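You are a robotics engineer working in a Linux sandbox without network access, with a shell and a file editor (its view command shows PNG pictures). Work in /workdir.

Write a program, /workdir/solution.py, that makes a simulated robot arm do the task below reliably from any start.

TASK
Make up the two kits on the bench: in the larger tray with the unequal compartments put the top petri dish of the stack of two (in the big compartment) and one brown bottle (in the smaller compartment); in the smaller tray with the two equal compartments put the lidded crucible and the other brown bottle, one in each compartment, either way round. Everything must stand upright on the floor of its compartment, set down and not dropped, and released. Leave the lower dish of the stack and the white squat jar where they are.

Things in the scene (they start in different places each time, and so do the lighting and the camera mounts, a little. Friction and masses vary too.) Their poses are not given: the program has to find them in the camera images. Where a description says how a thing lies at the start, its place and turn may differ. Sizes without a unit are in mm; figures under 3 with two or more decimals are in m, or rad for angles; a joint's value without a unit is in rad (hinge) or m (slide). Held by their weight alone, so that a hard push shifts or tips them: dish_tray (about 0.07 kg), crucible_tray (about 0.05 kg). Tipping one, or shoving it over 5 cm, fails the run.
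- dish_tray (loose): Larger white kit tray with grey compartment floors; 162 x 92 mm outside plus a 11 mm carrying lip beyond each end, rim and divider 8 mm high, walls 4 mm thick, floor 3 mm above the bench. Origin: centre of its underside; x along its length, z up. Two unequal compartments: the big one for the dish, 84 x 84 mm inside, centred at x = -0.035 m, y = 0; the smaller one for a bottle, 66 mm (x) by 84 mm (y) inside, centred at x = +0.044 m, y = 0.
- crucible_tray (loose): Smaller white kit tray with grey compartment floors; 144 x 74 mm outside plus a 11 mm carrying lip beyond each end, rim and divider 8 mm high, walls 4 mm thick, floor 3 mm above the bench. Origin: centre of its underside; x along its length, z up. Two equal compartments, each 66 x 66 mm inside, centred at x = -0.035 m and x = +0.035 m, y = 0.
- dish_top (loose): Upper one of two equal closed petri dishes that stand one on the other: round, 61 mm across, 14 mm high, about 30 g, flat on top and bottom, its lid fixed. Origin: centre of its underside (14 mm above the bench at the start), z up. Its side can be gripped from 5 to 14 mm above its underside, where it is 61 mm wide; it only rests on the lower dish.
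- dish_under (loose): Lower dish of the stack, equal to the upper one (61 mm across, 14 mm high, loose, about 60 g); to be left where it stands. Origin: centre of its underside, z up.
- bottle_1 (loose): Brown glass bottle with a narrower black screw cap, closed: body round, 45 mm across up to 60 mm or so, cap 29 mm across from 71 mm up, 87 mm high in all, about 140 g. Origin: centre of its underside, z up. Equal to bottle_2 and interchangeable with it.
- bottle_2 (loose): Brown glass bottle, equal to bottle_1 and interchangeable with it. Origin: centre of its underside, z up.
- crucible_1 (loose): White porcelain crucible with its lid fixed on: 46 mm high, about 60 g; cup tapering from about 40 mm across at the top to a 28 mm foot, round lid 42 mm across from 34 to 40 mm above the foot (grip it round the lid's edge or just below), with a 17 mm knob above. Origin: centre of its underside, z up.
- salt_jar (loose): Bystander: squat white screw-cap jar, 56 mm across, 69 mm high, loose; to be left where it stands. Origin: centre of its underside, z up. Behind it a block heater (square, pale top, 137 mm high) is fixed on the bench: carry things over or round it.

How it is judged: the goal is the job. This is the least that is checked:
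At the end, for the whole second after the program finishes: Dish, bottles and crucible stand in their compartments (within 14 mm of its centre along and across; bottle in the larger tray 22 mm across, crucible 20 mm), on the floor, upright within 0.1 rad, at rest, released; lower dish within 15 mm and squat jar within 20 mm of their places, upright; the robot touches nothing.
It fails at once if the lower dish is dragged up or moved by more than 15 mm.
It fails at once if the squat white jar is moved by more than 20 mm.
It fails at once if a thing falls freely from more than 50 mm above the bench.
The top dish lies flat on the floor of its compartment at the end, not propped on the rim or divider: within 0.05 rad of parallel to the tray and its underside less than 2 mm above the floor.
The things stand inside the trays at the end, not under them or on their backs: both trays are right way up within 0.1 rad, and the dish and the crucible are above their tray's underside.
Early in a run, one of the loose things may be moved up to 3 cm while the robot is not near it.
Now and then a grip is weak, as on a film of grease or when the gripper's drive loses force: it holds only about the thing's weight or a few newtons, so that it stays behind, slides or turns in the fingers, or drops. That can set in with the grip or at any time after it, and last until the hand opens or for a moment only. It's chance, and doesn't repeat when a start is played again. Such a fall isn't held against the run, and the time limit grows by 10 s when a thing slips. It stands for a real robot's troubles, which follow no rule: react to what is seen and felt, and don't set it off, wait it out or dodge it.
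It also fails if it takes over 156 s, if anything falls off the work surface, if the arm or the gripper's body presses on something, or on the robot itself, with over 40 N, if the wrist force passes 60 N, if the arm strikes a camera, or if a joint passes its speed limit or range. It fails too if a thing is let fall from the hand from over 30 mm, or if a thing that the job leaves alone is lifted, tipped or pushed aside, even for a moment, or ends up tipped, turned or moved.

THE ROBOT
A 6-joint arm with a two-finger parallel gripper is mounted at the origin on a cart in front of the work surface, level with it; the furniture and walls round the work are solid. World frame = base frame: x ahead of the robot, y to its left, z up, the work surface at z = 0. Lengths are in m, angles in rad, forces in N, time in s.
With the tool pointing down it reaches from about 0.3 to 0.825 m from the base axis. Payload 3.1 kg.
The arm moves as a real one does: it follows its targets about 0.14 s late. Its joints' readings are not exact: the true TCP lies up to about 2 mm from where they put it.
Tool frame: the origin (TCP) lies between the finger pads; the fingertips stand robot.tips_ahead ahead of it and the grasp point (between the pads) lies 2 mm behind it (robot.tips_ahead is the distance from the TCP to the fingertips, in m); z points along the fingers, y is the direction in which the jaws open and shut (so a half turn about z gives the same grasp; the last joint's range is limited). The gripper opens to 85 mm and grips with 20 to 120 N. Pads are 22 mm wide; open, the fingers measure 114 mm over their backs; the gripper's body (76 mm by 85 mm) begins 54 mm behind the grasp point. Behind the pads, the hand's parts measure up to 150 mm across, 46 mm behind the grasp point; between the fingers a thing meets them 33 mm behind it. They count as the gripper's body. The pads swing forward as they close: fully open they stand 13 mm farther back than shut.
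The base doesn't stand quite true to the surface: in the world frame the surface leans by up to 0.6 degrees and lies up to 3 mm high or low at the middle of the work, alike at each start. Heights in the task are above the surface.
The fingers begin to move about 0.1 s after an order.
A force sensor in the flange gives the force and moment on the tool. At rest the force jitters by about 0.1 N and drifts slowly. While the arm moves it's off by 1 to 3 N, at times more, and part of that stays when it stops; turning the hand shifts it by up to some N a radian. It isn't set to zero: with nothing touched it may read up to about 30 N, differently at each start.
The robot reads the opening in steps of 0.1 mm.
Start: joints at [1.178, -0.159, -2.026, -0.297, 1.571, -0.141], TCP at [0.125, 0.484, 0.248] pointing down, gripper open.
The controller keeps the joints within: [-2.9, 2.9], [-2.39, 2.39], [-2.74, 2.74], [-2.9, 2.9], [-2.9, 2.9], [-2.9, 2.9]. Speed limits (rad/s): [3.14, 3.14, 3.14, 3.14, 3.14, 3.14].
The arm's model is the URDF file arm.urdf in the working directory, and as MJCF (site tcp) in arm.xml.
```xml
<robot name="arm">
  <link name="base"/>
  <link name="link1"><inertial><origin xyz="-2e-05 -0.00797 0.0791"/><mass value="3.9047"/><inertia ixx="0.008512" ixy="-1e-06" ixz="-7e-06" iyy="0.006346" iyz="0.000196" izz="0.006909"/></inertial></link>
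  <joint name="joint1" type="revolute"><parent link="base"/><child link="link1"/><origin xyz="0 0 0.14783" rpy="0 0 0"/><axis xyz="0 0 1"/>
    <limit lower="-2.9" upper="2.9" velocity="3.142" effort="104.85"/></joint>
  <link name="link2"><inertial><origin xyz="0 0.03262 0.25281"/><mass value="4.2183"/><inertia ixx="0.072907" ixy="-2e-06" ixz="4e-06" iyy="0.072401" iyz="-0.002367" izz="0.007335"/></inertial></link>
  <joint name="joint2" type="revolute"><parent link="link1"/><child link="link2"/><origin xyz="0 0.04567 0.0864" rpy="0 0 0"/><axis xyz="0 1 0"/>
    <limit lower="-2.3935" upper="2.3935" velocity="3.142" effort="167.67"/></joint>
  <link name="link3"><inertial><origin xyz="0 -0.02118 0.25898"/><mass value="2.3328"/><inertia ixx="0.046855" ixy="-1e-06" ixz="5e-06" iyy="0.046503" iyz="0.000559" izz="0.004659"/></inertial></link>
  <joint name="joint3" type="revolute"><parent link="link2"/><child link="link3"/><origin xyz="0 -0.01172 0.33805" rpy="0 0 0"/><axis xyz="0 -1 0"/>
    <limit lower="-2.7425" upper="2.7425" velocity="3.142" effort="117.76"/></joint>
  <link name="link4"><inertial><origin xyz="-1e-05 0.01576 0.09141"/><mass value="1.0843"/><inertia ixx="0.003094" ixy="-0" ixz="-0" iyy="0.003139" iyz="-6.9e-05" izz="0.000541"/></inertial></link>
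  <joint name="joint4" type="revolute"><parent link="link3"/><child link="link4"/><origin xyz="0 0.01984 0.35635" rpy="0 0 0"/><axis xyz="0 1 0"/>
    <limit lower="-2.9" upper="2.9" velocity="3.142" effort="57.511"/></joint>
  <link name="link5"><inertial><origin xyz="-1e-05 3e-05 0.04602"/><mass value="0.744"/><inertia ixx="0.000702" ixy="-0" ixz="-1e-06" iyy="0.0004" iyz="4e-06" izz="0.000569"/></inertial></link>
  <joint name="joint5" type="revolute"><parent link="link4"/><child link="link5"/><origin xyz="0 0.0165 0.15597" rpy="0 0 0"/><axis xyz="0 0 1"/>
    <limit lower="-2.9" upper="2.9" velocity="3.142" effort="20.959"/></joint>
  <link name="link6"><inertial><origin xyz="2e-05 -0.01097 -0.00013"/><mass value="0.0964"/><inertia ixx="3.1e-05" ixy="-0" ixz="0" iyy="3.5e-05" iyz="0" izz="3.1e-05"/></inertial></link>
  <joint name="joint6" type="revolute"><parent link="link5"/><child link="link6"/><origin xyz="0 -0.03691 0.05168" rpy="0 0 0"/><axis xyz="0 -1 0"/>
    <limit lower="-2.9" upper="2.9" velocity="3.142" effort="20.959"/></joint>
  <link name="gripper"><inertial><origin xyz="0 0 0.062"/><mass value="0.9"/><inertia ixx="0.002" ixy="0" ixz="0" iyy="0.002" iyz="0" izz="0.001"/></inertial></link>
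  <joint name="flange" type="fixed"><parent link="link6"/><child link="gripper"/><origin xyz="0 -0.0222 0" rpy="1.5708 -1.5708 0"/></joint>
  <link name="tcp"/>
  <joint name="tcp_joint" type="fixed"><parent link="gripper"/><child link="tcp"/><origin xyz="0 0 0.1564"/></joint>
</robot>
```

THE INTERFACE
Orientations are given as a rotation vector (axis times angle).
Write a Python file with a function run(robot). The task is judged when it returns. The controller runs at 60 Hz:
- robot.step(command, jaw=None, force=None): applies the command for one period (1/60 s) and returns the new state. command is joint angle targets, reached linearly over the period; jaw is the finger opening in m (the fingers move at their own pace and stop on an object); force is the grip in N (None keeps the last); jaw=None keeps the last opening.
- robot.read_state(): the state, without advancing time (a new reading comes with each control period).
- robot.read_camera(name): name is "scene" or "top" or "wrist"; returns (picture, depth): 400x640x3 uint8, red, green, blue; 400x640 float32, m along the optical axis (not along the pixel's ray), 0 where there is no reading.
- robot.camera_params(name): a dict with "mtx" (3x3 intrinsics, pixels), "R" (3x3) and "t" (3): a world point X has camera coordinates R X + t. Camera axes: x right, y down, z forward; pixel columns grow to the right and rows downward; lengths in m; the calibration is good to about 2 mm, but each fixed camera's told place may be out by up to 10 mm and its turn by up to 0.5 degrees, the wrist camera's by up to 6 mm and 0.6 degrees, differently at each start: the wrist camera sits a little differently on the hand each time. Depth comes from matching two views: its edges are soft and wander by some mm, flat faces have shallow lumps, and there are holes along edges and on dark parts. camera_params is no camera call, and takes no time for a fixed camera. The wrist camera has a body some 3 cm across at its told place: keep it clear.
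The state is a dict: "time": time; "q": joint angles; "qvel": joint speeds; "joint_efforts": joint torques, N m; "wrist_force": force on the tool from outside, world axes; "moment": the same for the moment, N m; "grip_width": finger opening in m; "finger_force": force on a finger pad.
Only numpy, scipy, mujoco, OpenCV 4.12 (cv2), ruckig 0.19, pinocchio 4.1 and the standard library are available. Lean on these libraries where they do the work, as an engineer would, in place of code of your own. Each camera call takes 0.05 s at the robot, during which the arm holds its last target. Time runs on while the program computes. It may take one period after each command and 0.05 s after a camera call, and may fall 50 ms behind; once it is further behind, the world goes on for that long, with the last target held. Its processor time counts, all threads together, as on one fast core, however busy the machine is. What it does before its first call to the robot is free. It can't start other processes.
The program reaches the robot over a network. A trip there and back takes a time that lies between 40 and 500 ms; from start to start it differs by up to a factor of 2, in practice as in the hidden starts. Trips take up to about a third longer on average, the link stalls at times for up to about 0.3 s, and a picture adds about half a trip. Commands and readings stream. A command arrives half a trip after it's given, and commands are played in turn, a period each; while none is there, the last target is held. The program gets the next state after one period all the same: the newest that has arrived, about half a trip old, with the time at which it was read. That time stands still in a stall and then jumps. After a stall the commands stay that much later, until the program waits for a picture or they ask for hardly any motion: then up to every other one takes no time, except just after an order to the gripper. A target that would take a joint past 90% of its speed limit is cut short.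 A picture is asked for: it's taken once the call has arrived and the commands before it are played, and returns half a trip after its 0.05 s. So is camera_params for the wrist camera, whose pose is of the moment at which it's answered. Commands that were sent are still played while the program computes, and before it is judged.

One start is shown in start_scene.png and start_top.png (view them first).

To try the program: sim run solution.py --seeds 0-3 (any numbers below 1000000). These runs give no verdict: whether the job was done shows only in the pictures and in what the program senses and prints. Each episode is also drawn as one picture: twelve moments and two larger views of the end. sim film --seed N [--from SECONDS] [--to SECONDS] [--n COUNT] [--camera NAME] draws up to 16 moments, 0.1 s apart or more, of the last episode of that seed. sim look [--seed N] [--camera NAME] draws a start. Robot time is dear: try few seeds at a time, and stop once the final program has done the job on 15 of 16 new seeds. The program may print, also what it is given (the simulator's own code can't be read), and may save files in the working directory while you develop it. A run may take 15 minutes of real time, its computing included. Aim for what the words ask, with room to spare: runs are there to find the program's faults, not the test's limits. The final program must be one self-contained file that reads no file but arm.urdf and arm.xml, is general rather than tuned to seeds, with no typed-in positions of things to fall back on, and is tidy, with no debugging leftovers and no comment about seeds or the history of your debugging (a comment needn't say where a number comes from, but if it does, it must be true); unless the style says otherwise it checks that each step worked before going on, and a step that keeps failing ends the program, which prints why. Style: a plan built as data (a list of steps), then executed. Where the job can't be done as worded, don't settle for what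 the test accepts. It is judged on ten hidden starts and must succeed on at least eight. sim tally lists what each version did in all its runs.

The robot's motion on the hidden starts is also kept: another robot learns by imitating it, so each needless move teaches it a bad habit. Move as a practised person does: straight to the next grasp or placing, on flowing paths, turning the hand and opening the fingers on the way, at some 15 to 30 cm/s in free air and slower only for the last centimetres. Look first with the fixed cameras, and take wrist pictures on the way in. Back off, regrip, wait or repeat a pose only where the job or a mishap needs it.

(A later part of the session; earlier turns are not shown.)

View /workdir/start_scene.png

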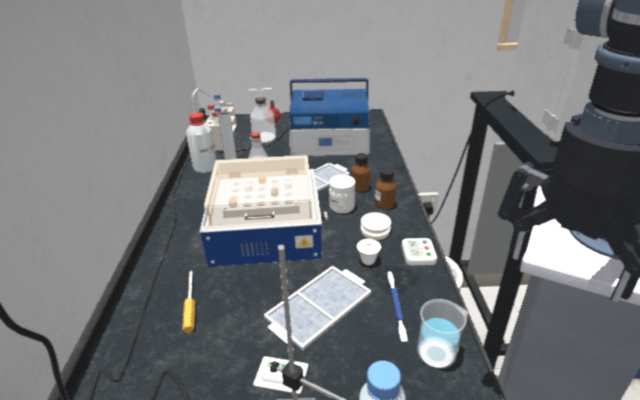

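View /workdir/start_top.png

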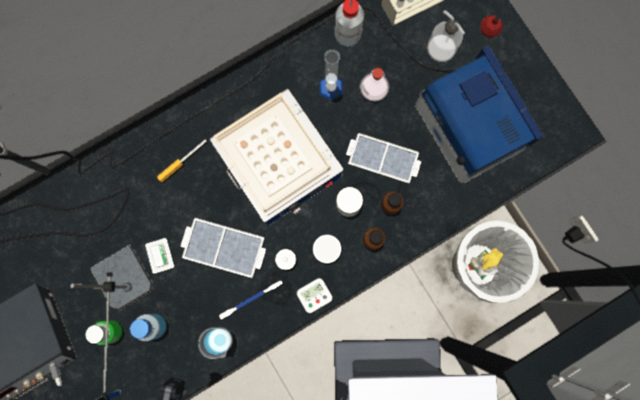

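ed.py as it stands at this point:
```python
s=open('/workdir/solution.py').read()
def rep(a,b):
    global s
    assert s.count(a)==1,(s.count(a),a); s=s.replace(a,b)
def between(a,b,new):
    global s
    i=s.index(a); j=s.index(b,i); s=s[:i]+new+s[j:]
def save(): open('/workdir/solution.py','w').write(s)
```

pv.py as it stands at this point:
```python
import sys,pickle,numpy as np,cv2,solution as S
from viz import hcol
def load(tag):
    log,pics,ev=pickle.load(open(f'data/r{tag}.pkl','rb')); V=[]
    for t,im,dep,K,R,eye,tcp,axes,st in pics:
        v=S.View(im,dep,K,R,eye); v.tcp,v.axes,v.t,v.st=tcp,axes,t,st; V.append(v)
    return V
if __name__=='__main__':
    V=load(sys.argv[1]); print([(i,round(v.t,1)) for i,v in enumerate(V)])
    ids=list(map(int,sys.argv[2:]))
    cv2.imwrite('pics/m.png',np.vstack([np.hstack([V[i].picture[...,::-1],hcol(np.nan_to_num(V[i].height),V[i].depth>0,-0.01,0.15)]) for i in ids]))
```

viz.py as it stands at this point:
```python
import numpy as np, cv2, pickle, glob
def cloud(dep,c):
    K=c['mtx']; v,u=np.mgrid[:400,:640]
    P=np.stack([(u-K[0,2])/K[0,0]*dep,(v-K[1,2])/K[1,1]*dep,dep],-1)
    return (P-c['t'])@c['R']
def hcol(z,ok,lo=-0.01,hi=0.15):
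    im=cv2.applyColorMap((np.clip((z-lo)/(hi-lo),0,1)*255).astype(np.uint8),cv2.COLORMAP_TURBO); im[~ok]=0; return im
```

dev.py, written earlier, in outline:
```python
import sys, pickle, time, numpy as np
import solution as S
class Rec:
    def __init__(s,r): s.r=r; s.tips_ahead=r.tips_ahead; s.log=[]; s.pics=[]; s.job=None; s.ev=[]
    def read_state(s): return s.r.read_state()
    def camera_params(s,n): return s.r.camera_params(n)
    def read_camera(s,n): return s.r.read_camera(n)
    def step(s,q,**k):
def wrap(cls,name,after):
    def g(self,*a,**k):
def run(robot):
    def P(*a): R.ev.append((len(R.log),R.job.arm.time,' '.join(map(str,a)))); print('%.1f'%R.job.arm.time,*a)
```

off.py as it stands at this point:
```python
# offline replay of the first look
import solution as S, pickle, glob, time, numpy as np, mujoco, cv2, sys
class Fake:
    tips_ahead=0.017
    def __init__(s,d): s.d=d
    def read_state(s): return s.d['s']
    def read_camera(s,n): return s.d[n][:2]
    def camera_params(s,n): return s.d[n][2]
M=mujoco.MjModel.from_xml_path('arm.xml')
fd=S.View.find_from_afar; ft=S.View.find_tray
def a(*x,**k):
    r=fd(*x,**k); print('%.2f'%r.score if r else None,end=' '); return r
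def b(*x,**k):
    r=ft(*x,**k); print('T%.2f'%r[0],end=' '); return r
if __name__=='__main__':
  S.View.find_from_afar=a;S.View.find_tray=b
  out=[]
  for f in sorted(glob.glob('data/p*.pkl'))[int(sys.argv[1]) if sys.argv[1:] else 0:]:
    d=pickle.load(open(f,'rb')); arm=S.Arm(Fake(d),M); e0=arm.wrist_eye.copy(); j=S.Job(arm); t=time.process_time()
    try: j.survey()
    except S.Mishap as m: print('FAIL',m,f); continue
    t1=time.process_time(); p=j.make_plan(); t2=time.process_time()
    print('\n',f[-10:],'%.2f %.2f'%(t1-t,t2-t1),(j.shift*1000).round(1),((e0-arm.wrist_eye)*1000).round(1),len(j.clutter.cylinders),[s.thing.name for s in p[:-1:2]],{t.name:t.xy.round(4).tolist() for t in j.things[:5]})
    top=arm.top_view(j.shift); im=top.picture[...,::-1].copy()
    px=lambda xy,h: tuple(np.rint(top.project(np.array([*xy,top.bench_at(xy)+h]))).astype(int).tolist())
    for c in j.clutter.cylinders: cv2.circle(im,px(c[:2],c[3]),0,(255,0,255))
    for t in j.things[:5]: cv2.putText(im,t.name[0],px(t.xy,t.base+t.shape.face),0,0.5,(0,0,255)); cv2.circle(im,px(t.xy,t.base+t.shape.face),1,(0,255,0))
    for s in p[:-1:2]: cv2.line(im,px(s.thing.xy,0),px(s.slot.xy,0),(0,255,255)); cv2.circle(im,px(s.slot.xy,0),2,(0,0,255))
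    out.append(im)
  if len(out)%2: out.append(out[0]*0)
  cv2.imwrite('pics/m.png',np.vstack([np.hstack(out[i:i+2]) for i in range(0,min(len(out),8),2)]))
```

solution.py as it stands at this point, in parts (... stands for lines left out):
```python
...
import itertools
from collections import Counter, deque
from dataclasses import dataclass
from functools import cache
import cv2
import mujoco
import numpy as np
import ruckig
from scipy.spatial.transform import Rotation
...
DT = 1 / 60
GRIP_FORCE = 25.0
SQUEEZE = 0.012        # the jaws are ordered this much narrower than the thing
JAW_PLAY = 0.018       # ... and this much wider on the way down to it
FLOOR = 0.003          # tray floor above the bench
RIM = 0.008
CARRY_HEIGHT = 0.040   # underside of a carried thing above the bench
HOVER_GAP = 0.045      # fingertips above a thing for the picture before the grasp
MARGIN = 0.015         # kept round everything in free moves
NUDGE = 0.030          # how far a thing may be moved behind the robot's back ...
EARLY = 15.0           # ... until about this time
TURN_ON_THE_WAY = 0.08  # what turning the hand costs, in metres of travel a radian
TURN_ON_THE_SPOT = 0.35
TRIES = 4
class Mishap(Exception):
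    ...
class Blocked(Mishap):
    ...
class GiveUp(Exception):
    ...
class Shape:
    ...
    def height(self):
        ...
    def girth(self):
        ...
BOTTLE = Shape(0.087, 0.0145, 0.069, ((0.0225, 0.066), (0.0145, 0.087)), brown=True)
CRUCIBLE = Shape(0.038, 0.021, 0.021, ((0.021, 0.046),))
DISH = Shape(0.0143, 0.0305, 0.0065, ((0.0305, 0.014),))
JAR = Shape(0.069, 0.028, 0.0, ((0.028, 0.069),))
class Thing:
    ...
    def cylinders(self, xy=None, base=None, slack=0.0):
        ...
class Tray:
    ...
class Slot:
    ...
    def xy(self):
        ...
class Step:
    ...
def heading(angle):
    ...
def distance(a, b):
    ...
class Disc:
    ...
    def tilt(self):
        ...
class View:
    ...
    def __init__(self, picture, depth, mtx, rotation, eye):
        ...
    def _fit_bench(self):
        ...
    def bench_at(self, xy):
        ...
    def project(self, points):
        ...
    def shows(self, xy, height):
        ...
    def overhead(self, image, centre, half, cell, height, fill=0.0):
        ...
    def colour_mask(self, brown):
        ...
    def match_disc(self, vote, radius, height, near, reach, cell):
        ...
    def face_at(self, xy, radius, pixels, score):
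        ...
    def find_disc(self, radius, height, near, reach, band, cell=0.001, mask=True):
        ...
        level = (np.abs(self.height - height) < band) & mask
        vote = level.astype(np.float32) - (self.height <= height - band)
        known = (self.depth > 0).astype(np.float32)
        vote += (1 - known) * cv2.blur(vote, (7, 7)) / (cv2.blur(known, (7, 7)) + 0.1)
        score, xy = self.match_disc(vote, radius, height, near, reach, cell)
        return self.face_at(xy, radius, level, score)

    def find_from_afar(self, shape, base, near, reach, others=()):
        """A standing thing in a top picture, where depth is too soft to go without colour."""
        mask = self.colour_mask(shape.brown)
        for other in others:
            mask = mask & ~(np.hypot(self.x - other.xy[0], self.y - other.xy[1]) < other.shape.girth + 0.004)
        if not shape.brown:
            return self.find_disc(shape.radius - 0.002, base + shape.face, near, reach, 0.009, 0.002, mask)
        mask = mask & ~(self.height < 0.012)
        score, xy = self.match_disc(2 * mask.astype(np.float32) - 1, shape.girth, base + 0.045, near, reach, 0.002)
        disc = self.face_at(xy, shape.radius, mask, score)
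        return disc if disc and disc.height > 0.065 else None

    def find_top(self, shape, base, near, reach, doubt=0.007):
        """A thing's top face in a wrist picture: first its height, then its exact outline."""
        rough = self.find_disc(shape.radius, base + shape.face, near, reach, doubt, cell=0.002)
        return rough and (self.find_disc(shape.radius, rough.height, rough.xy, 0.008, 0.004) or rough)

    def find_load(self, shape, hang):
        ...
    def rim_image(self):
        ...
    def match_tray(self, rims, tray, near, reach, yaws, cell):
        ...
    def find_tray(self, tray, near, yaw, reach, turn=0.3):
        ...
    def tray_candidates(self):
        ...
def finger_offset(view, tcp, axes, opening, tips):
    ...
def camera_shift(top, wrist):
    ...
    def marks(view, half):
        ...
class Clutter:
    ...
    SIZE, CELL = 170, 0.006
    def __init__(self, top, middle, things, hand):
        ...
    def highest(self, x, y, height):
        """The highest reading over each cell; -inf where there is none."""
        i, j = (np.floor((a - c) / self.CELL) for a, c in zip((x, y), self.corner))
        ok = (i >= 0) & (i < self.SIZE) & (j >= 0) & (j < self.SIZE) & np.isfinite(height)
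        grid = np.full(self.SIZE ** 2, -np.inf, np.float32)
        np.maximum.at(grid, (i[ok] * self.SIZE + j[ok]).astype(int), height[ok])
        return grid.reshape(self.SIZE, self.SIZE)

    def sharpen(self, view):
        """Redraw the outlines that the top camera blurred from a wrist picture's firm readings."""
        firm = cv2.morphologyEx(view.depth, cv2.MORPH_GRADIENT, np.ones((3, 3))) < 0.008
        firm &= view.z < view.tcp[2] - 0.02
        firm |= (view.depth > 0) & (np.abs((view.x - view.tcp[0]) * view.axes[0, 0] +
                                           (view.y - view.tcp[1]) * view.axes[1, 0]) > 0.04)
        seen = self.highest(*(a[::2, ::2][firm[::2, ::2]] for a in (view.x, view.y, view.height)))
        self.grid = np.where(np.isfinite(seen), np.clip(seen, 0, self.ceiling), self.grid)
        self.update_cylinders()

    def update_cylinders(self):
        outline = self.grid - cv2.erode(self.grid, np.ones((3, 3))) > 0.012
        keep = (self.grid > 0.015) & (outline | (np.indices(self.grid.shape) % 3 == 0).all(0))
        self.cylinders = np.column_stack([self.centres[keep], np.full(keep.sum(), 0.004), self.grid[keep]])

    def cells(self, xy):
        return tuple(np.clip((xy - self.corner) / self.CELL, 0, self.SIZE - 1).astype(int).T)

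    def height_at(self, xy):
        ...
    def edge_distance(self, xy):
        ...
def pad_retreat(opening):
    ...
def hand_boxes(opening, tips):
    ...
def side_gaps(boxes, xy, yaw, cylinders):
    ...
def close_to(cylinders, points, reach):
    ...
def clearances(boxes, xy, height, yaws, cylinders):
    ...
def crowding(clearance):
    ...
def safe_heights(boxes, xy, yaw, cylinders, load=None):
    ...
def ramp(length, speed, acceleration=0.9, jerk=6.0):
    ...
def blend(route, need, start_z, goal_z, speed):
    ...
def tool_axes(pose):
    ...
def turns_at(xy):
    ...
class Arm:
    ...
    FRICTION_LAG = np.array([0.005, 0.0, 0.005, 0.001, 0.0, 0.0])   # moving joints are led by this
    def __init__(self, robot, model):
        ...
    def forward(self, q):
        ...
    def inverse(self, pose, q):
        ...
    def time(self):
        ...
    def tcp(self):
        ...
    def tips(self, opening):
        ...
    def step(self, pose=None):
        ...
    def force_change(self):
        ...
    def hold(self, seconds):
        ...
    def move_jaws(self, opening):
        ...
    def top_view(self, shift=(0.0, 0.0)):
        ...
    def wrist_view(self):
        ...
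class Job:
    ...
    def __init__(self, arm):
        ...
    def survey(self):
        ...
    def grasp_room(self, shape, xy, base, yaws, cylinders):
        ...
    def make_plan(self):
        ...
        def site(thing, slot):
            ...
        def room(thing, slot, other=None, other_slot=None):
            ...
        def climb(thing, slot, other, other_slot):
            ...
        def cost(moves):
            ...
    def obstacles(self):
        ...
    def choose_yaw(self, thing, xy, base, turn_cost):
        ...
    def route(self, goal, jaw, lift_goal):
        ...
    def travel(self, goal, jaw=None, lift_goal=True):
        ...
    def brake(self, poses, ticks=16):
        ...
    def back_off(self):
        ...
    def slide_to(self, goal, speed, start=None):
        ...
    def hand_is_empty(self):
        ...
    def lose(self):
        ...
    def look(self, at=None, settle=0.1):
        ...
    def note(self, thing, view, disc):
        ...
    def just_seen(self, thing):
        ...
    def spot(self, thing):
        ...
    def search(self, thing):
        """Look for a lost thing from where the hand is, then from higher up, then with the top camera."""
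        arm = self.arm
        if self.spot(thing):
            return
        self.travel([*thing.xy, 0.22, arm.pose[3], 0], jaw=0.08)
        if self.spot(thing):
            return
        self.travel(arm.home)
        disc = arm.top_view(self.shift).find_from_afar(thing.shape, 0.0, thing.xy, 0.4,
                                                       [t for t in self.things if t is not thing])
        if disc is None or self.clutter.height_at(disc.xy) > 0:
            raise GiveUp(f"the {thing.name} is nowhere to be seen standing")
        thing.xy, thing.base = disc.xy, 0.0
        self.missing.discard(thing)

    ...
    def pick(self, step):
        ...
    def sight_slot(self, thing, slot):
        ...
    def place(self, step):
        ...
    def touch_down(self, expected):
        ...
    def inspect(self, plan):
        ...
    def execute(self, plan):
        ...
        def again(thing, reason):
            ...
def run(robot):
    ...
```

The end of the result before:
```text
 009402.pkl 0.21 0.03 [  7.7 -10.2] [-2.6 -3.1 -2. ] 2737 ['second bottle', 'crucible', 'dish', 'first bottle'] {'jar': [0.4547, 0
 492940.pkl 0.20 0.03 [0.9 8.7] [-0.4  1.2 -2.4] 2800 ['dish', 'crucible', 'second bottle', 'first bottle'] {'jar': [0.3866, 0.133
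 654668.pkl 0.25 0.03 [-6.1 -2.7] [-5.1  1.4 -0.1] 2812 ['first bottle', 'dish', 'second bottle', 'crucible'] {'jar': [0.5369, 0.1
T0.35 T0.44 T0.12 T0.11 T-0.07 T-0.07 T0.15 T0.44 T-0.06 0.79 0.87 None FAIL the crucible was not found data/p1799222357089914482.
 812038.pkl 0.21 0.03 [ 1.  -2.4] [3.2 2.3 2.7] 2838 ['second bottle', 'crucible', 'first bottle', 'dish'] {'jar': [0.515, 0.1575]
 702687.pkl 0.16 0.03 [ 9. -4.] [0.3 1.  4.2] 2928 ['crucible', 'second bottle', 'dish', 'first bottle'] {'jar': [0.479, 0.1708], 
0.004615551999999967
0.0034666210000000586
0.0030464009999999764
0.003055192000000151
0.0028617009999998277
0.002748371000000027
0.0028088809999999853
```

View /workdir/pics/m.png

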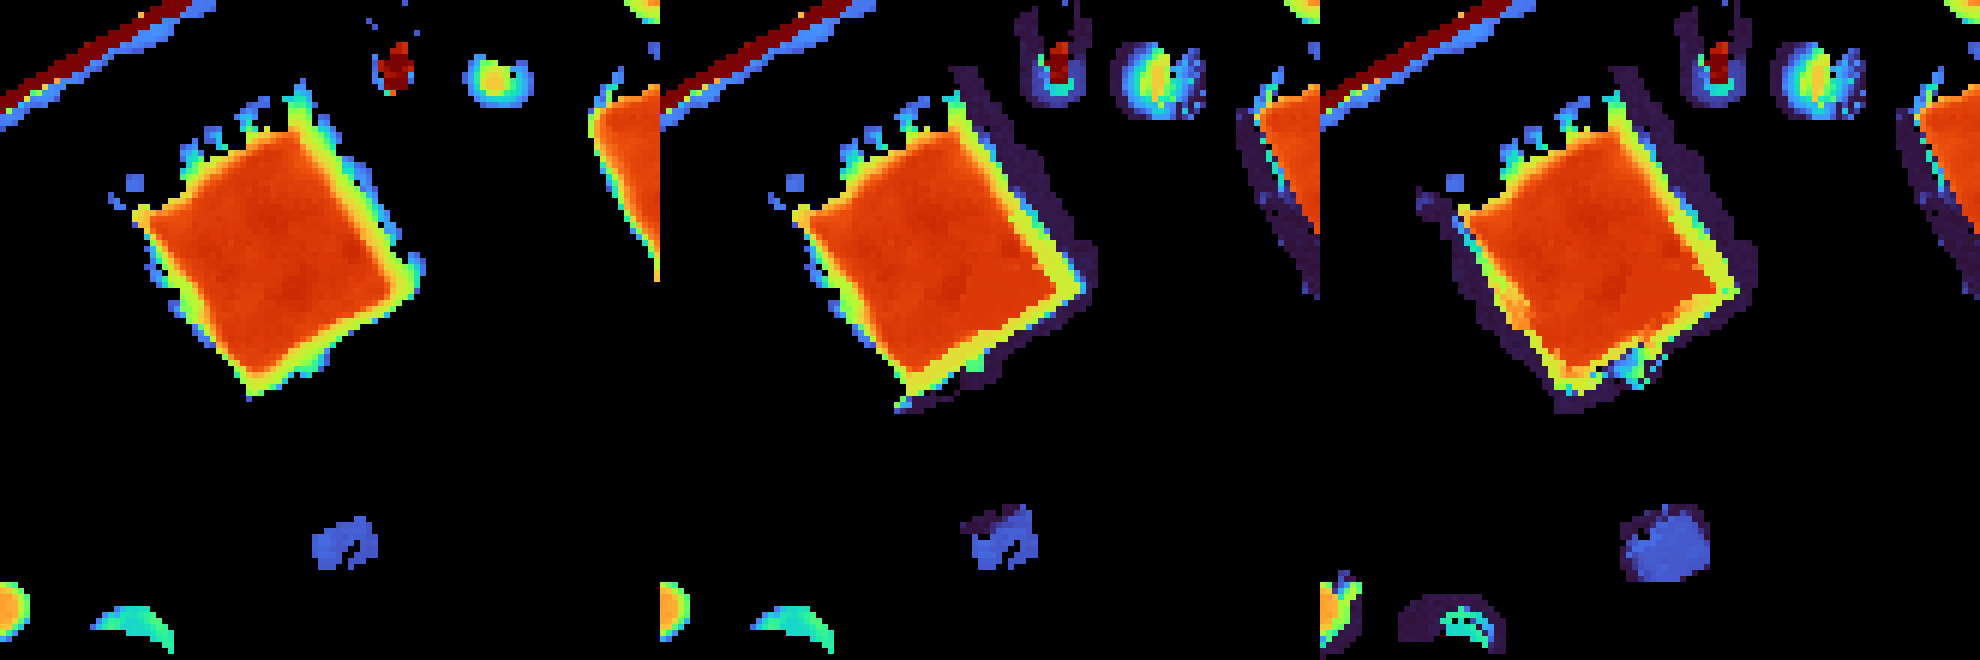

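```bash
cd /workdir; python - <<'E'
from ed import *
between("    def sharpen(","    def update_cylinders",'''    def sharpen(self, view):
        """Redraw the outlines that the top camera blurred: level faces set a cell, walls only raise it."""
        x, y, z, height, depth = (a[::2, ::2] for a in (view.x, view.y, view.z, view.height, view.depth))
        step, climb = (cv2.morphologyEx(a, cv2.MORPH_GRADIENT, np.ones((3, 3)))
                       for a in (depth, np.nan_to_num(height)))
        ahead = (x - view.tcp[0]) * view.axes[0, 0] + (y - view.tcp[1]) * view.axes[1, 0]
        firm = (step < 0.02) & ((z < view.tcp[2] - 0.02) | (np.abs(ahead) > 0.04))
        level, wall = (self.highest(x[k], y[k], height[k])
                       for k in (firm & (climb < 0.003), firm & (climb >= 0.003) & (height > 0.012)))
        grid = np.where(np.isfinite(level) & ~np.isfinite(wall), level, self.grid)
        self.grid = np.clip(np.maximum.reduce([grid, level, wall]), 0, self.ceiling)
        self.update_cylinders()

''')
between("    def find_from_afar","    def find_top",'''    def find_from_afar(self, shape, base, near, reach, others=()):
        """A standing thing in a top picture: colour gives its outline, the soft depth only its kind."""
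        mask = self.colour_mask(shape.brown) & ~(self.height < base + 0.3 * shape.face)
        for other in others:
            mask &= ~(np.hypot(self.x - other.xy[0], self.y - other.xy[1]) < other.shape.girth + 0.004)
        top = base + shape.face
        outline, band = (base + 0.045, 0.06) if shape.brown else (top, 0.014)
        vote = np.where(mask, ~(np.abs(self.height - top) > band), -1).astype(np.float32)
        score, xy = self.match_disc(vote, shape.girth, outline, near, reach, 0.002)
        disc = self.face_at(xy, shape.radius, mask, score)
        return disc if disc and abs(disc.height - top) < 0.2 * shape.face + 0.007 else None

''')
save()
E
python off.py | cut -c1-330
python - <<'E'
from off import *
from pv import load
from viz import hcol
d=pickle.load(open(sorted(glob.glob('data/p*.pkl'))[0],'rb')); arm=S.Arm(Fake(d),M); j=S.Job(arm); j.survey(); V=load('266684366')
G=[j.clutter.grid.copy()]
for v in V[2:9]: j.clutter.sharpen(v)
G.append(j.clutter.grid.copy())
for v in V[9:15]: j.clutter.sharpen(v)
G.append(j.clutter.grid.copy())
cv2.imwrite('pics/m.png',np.hstack([cv2.resize(hcol(g,g>0.015,0,0.16)[::-1,::-1][30:140,30:140],None,fx=6,fy=6,interpolation=0) for g in G]))
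# all recorded first looks
for f in sorted(glob.glob('data/r*.pkl')):
    log,pics,ev=pickle.load(open(f,'rb')); top=load(f[6:-4])[0]; T=[]; o=[]
    for sh,b in ((S.JAR,0),(S.DISH,0.0143),(S.CRUCIBLE,0),(S.BOTTLE,0),(S.BOTTLE,0)):
        r=top.find_from_afar(sh,b,np.array([0.55,0.24]),0.38,T); o.append(r and '%.2f/%d'%(r.score,r.height*1000)); T.append(S.Thing('',sh,r.xy))
    # what would be found if the thing were absent
    print(o,[ (lambda r:r and round(r.score,2))(top.find_from_afar(sh,b,np.array([0.55,0.24]),0.4,T)) for sh,b in ((S.JAR,0),(S.DISH,0.0143),(S.DISH,0),(S.CRUCIBLE,0),(S.BOTTLE,0))])
E
```

View /workdir/pics/m.png

```text
T0.12 T0.12 T0.42 T0.33 T-0.07 T-0.07 T0.44 T0.14 T-0.08 0.87 0.79 0.84 0.87 0.86 
 009402.pkl 0.24 0.03 [  7.7 -10.2] [-2.6 -3.1 -2. ] 2737 ['second bottle', 'crucible', 'dish', 'first bottle'] {'jar': [0.4557, 0.2578], 'dish': [0.5063, 0.1898], 'crucible': [0.5027, -0.0002], 'first bottle': [0.4167, 0.1878], 'second bottle': [0.5637, 0.0998]}
T0.11 T0.12 T0.41 T0.33 T-0.04 T-0.04 T0.43 T0.13 T-0.04 0.86 0.87 0.82 0.87 0.83 
 492940.pkl 0.24 0.03 [0.9 8.7] [-0.4  1.2 -2.4] 2800 ['dish', 'crucible', 'second bottle', 'first bottle'] {'jar': [0.3849, 0.1328], 'dish': [0.4886, 0.1991], 'crucible': [0.5186, 0.1201], 'first bottle': [0.4206, 0.0521], 'second bottle': [0.5166, 0.0421]}
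T0.35 T0.44 T0.13 T0.14 T-0.12 T-0.12 T-0.04 T-0.04 T0.16 T0.46 T-0.10 T-0.05 0.87 0.82 0.84 0.86 0.69 
 654668.pkl 0.27 0.03 [-6.1 -2.7] [-5.1  1.4 -0.1] 2809 ['first bottle', 'dish', 'second bottle', 'crucible'] {'jar': [0.5359, 0.1473], 'dish': [0.3959, 0.1488], 'crucible': [0.4419, 0.0423], 'first bottle': [0.4279, 0.2283], 'second bottle': [0.5155, -0.0769]}
T0.35 T0.44 T0.12 T0.11 T-0.07 T-0.07 T0.15 T0.44 T-0.06 0.81 0.79 0.77 0.87 0.77 
 914482.pkl 0.23 0.03 [-6.   0.4] [-3.8  3.  -2.5] 2915 ['dish', 'crucible', 'second bottle', 'first bottle'] {'jar': [0.4887, 0.0714], 'dish': [0.4103, 0.3174], 'crucible': [0.4847, -0.0656], 'first bottle': [0.4077, 0.1074], 'second bottle': [0.458, 0.18]}
T0.04 T0.04 T0.29 T0.23 T-0.02 T-0.03 T0.29 T0.06 T-0.02 0.82 0.84 0.83 0.87 0.82 
 812038.pkl 0.24 0.03 [ 1.  -2.4] [3.2 2.3 2.7] 2838 ['second bottle', 'crucible', 'first bottle', 'dish'] {'jar': [0.518, 0.1575], 'dish': [0.4546, -0.0091], 'crucible': [0.442, 0.2165], 'first bottle': [0.433, 0.1415], 'second bottle': [0.4083, 0.2972]}
T0.26 T0.32 T0.07 T0.08 T0.07 T0.35 0.85 0.87 0.82 0.87 0.83 
 702687.pkl 0.17 0.03 [ 9. -4.] [0.3 1.  4.2] 2928 ['crucible', 'second bottle', 'dish', 'first bottle'] {'jar': [0.4793, 0.1701], 'dish': [0.484, 0.0018], 'crucible': [0.444, 0.2958], 'first bottle': [0.396, 0.1528], 'second bottle': [0.4606, 0.0915]}
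['0.80/70', '0.79/27', '0.82/36', '0.88/86', '0.82/84'] [None, None, 0.52, None, None]
['0.85/69', '0.79/27', '0.86/38', '0.86/83', '0.83/81'] [0.51, None, 0.5, 0.47, None]
['0.85/69', '0.79/27', '0.86/38', '0.86/83', '0.83/81'] [0.51, None, 0.5, 0.47, None]
['0.89/68', '0.80/28', '0.85/37', '0.88/82', '0.80/80'] [0.56, None, 0.53, 0.52, None]
['0.89/70', '0.87/29', '0.81/35', '0.86/84', '0.80/85'] [0.55, None, 0.57, 0.57, None]
['0.86/69', '0.82/25', '0.82/38', '0.86/83', '0.70/77'] [None, None, 0.52, 0.49, None]
['0.88/68', '0.82/28', '0.82/37', '0.86/85', '0.79/86'] [0.6, None, 0.56, 0.5, None]
['0.82/69', '0.85/30', '0.82/37', '0.86/82', '0.74/83'] [0.53, None, 0.53, 0.48, None]
['0.85/67', '0.74/25', '0.82/41', '0.84/84', '0.82/84'] [0.58, None, 0.53, 0.51, None]
['0.82/66', '0.84/28', '0.87/40', '0.87/85', '0.75/85'] [0.57, None, 0.52, 0.5, None]
```

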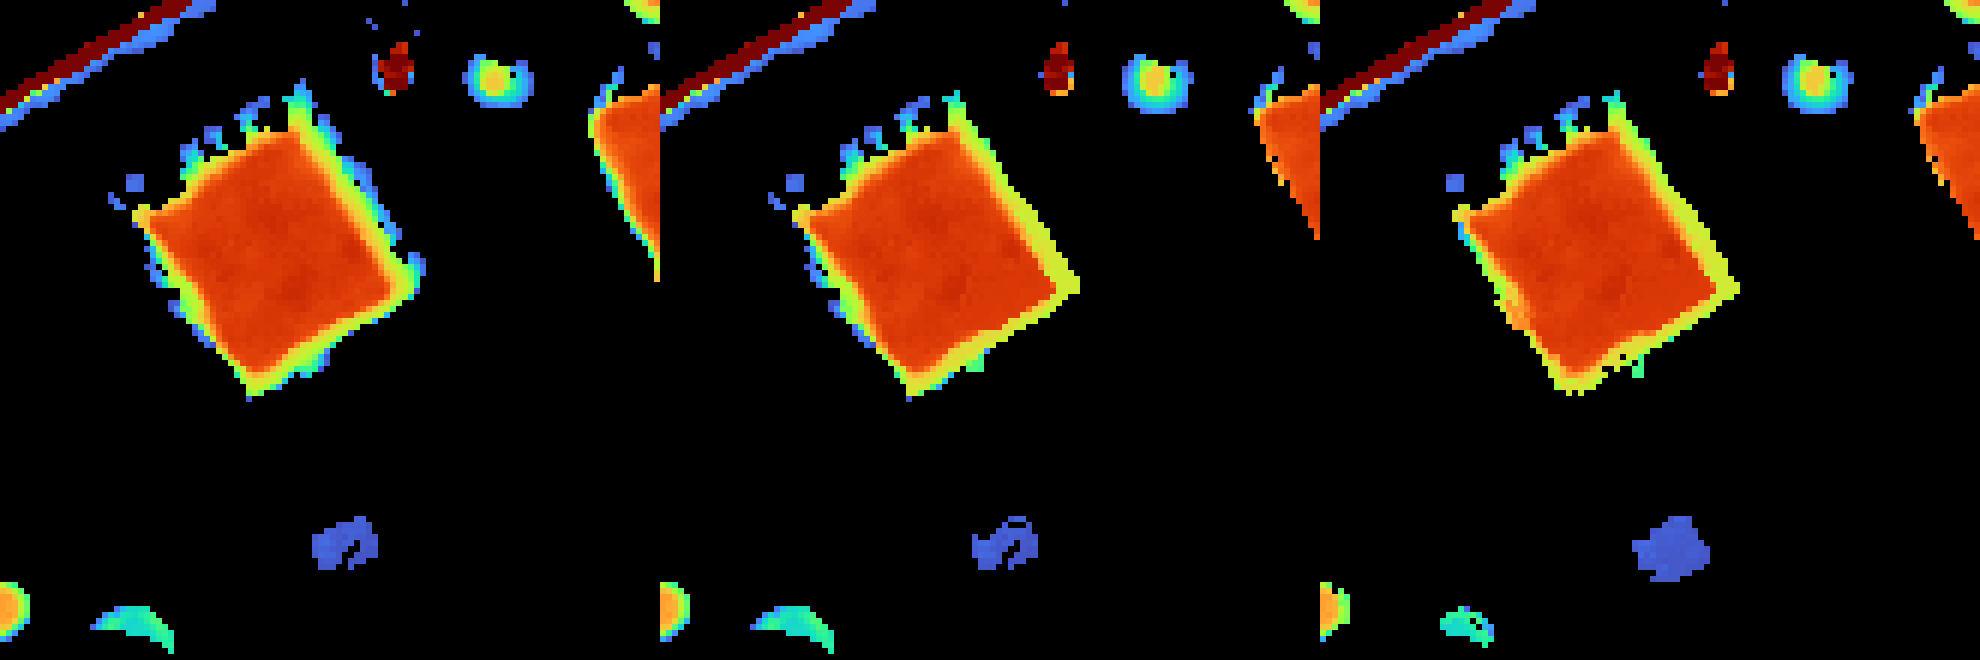

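```bash
cd /workdir; python - <<'E'
from ed import *
rep("if disc is None or self.clutter.height_at(disc.xy) > 0:","if disc is None or disc.score < 0.65:")
save()
E
cat > drop.py <<'E'
import sys; sys.path.insert(0,'/workdir')
import dev, solution as S, numpy as np, time
rng=np.random.default_rng(time.time_ns()); st={'done':set(),'n':0,'at':0,'open':0}
orig=dev.Rec.step
def step(s,q,**k):
    j=s.job
    if j.held and j.held not in st['done']:
        if st['n']==0: st['at']=rng.integers(35,85)
        st['n']+=1
        if st['n']==st['at']:
            st['done'].add(j.held); st['n']=0; st['open']=9; print('%.1f DROP'%j.arm.time,j.held.name,'height %.0f'%((j.arm.pose[2]-j.hang)*1000))
    if st['open']: st['open']-=1; k['jaw']=j.grip+0.005
    return orig(s,q,**k)
dev.Rec.step=step
run=dev.run
E
sim run drop.py --seeds 10-13 | cut -c1-170
```

```text
seed 10: ran (21.79 s, 0.24 s of it while the program computed)
  peaks (forces smoothed over 0.04 s; joint_speed as a share of its limit): {'wrist_N': 5.51, 'joint_speed': 0.64}
  printed:
    0.7 plan ['crucible', 'first bottle', 'dish', 'second bottle'] shift [-0.3 -2.5] eye [  81.7   -3.2 -128.7]
    4.5 picked crucible w 38.9 base 0.3 bench -1.8 hang 36.3
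    5.6 DROP crucible height 38
    6.3 s: the crucible slipped from the fingers; trying again
    6.7   moved crucible [ -9.8 -20.2] 0.84
    8.7 picked crucible w 39.0 base 3.3 bench -1.9 hang 36.3
    11.6 placed ff 25 tray 0.45 [-2. -4.] held 0.62 [-2.  7.] tilt 0.12 hang 36.8 touch 1.2 over -2.2 off [ 0.8 -1.8] base 3.4 room [36, 34]
    13.8   moved first bottle [-4.  -3.5] 0.86
    15.0 picked first bottle w 27.9 base 0.4 bench -2.3 hang 85.7
    16.0 DROP first bottle height 62
    16.8 s: the first bottle slipped from the fingers; trying again
    20.4 s: stopped: the first bottle is nowhere to be seen standing
    log 654038932
seed 11: ran (11.28 s, 0.2 s of it while the program computed)
  peaks (forces smoothed over 0.04 s; joint_speed as a share of its limit): {'wrist_N': 5.86, 'joint_speed': 0.25}
  printed:
    0.7 plan ['crucible', 'dish', 'second bottle', 'first bottle'] shift [17.1  2.1] eye [  83.    -8.3 -127.8]
    3.0   moved dish [-5.1  0.3] 0.83
    4.5 picked crucible w 39.0 base 0.3 bench -3.5 hang 36.3
    5.2 DROP crucible height 37
    6.0 s: the crucible slipped from the fingers; trying again
    9.9 s: stopped: the crucible is nowhere to be seen standing
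    log 616977763
seed 12: ran (33.78 s, 0.28 s of it while the program computed)
  peaks (forces smoothed over 0.04 s; joint_speed as a share of its limit): {'wrist_N': 6.54, 'joint_speed': 0.62}
  printed:
    0.5 plan ['dish', 'crucible', 'second bottle', 'first bottle'] shift [-3.  -5.3] eye [  75.9   -6.5 -122. ]
    4.2 picked dish w 59.0 base 14.2 bench -1.2 hang 18.3
    5.2 DROP dish height 49
    5.9 s: the dish slipped from the fingers; trying again
    6.2   moved dish [-43.3 -57. ] 0.85
    8.4 picked dish w 58.5 base 4.6 bench -0.2 hang 18.3
    11.4 placed ff 26 tray 0.33 [ 1. -2.] held 0.70 [0.5 2.2] tilt 0.18 hang 19.8 touch 0.1 over -1.6 off [-2.  -4.5] base 3.0 room [42, 23]
    14.2   moved second bottle [22.4  5.8] 0.90
    15.6 picked crucible w 38.9 base 0.1 bench -2.3 hang 36.3
    16.5 DROP crucible height 40
    17.2 s: the crucible slipped from the fingers; trying again
    17.5   moved crucible [-53.8 -94.6] 0.83
    20.2 picked crucible w 38.3 base 0.1 bench -0.8 hang 36.3
    23.6 placed ff 25 tray 0.15 [-42.  26.] held 0.71 [ 0.4 -0.2] tilt 0.04 hang 37.6 touch 1.4 over -2.2 off [0.5 1.5] base 3.0 room [20, 4]
    26.3 picked second bottle w 27.9 base -0.0 bench -0.8 hang 85.7
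    27.2 DROP second bottle height 39
    28.2 s: the second bottle slipped from the fingers; trying again
    32.4 s: stopped: the second bottle is nowhere to be seen standing
    log 663958610
seed 13: ran (30.87 s, 0.3 s of it while the program computed)
  peaks (forces smoothed over 0.04 s; joint_speed as a share of its limit): {'wrist_N': 6.03, 'joint_speed': 0.41}
  printed:
    0.6 plan ['dish', 'second bottle', 'crucible', 'first bottle'] shift [-5.5 -2.4] eye [  78.2   -9.7 -123. ]
    3.5   moved dish [ 1.8 -5.8] 0.94
    4.7 picked dish w 59.1 base 14.3 bench -1.8 hang 18.3
    5.7 DROP dish height 43
    6.4 s: the dish slipped from the fingers; trying again
    8.4   moved dish [ -0.9 -92.9] 0.92
    11.2 picked dish w 59.3 base -0.0 bench -2.8 hang 18.3
    12.1 s: the dish slipped from the fingers; trying again
    12.5   moved dish [ -5.2 -12.4] 0.95
    15.2 picked dish w 59.3 base 0.0 bench -2.5 hang 18.3
    18.8 placed ff 27 tray 0.21 [-3. -2.] held 0.81 [ 0.  -0.2] tilt 0.00 hang 17.0 touch -0.1 over -1.7 off [0.5 1. ] base 2.9 room [16, 21]
    21.6   moved crucible [ 11.3 -24. ] 0.90
    21.6   moved second bottle [-3. -4.] 0.85
    22.8 picked second bottle w 28.0 base 0.1 bench -2.8 hang 85.7
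    23.6 DROP second bottle height 37
    24.7 s: the second bottle slipped from the fingers; trying again
    29.4 s: stopped: the second bottle is nowhere to be seen standing
    log 661851461
seed 10 drawn, picture: /workdir/pics/film_21_10.png
seed 11 drawn, picture: /workdir/pics/film_21_11.png
seed 12 drawn, picture: /workdir/pics/film_21_12.png
seed 13 drawn, picture: /workdir/pics/film_21_13.png
4 run
```

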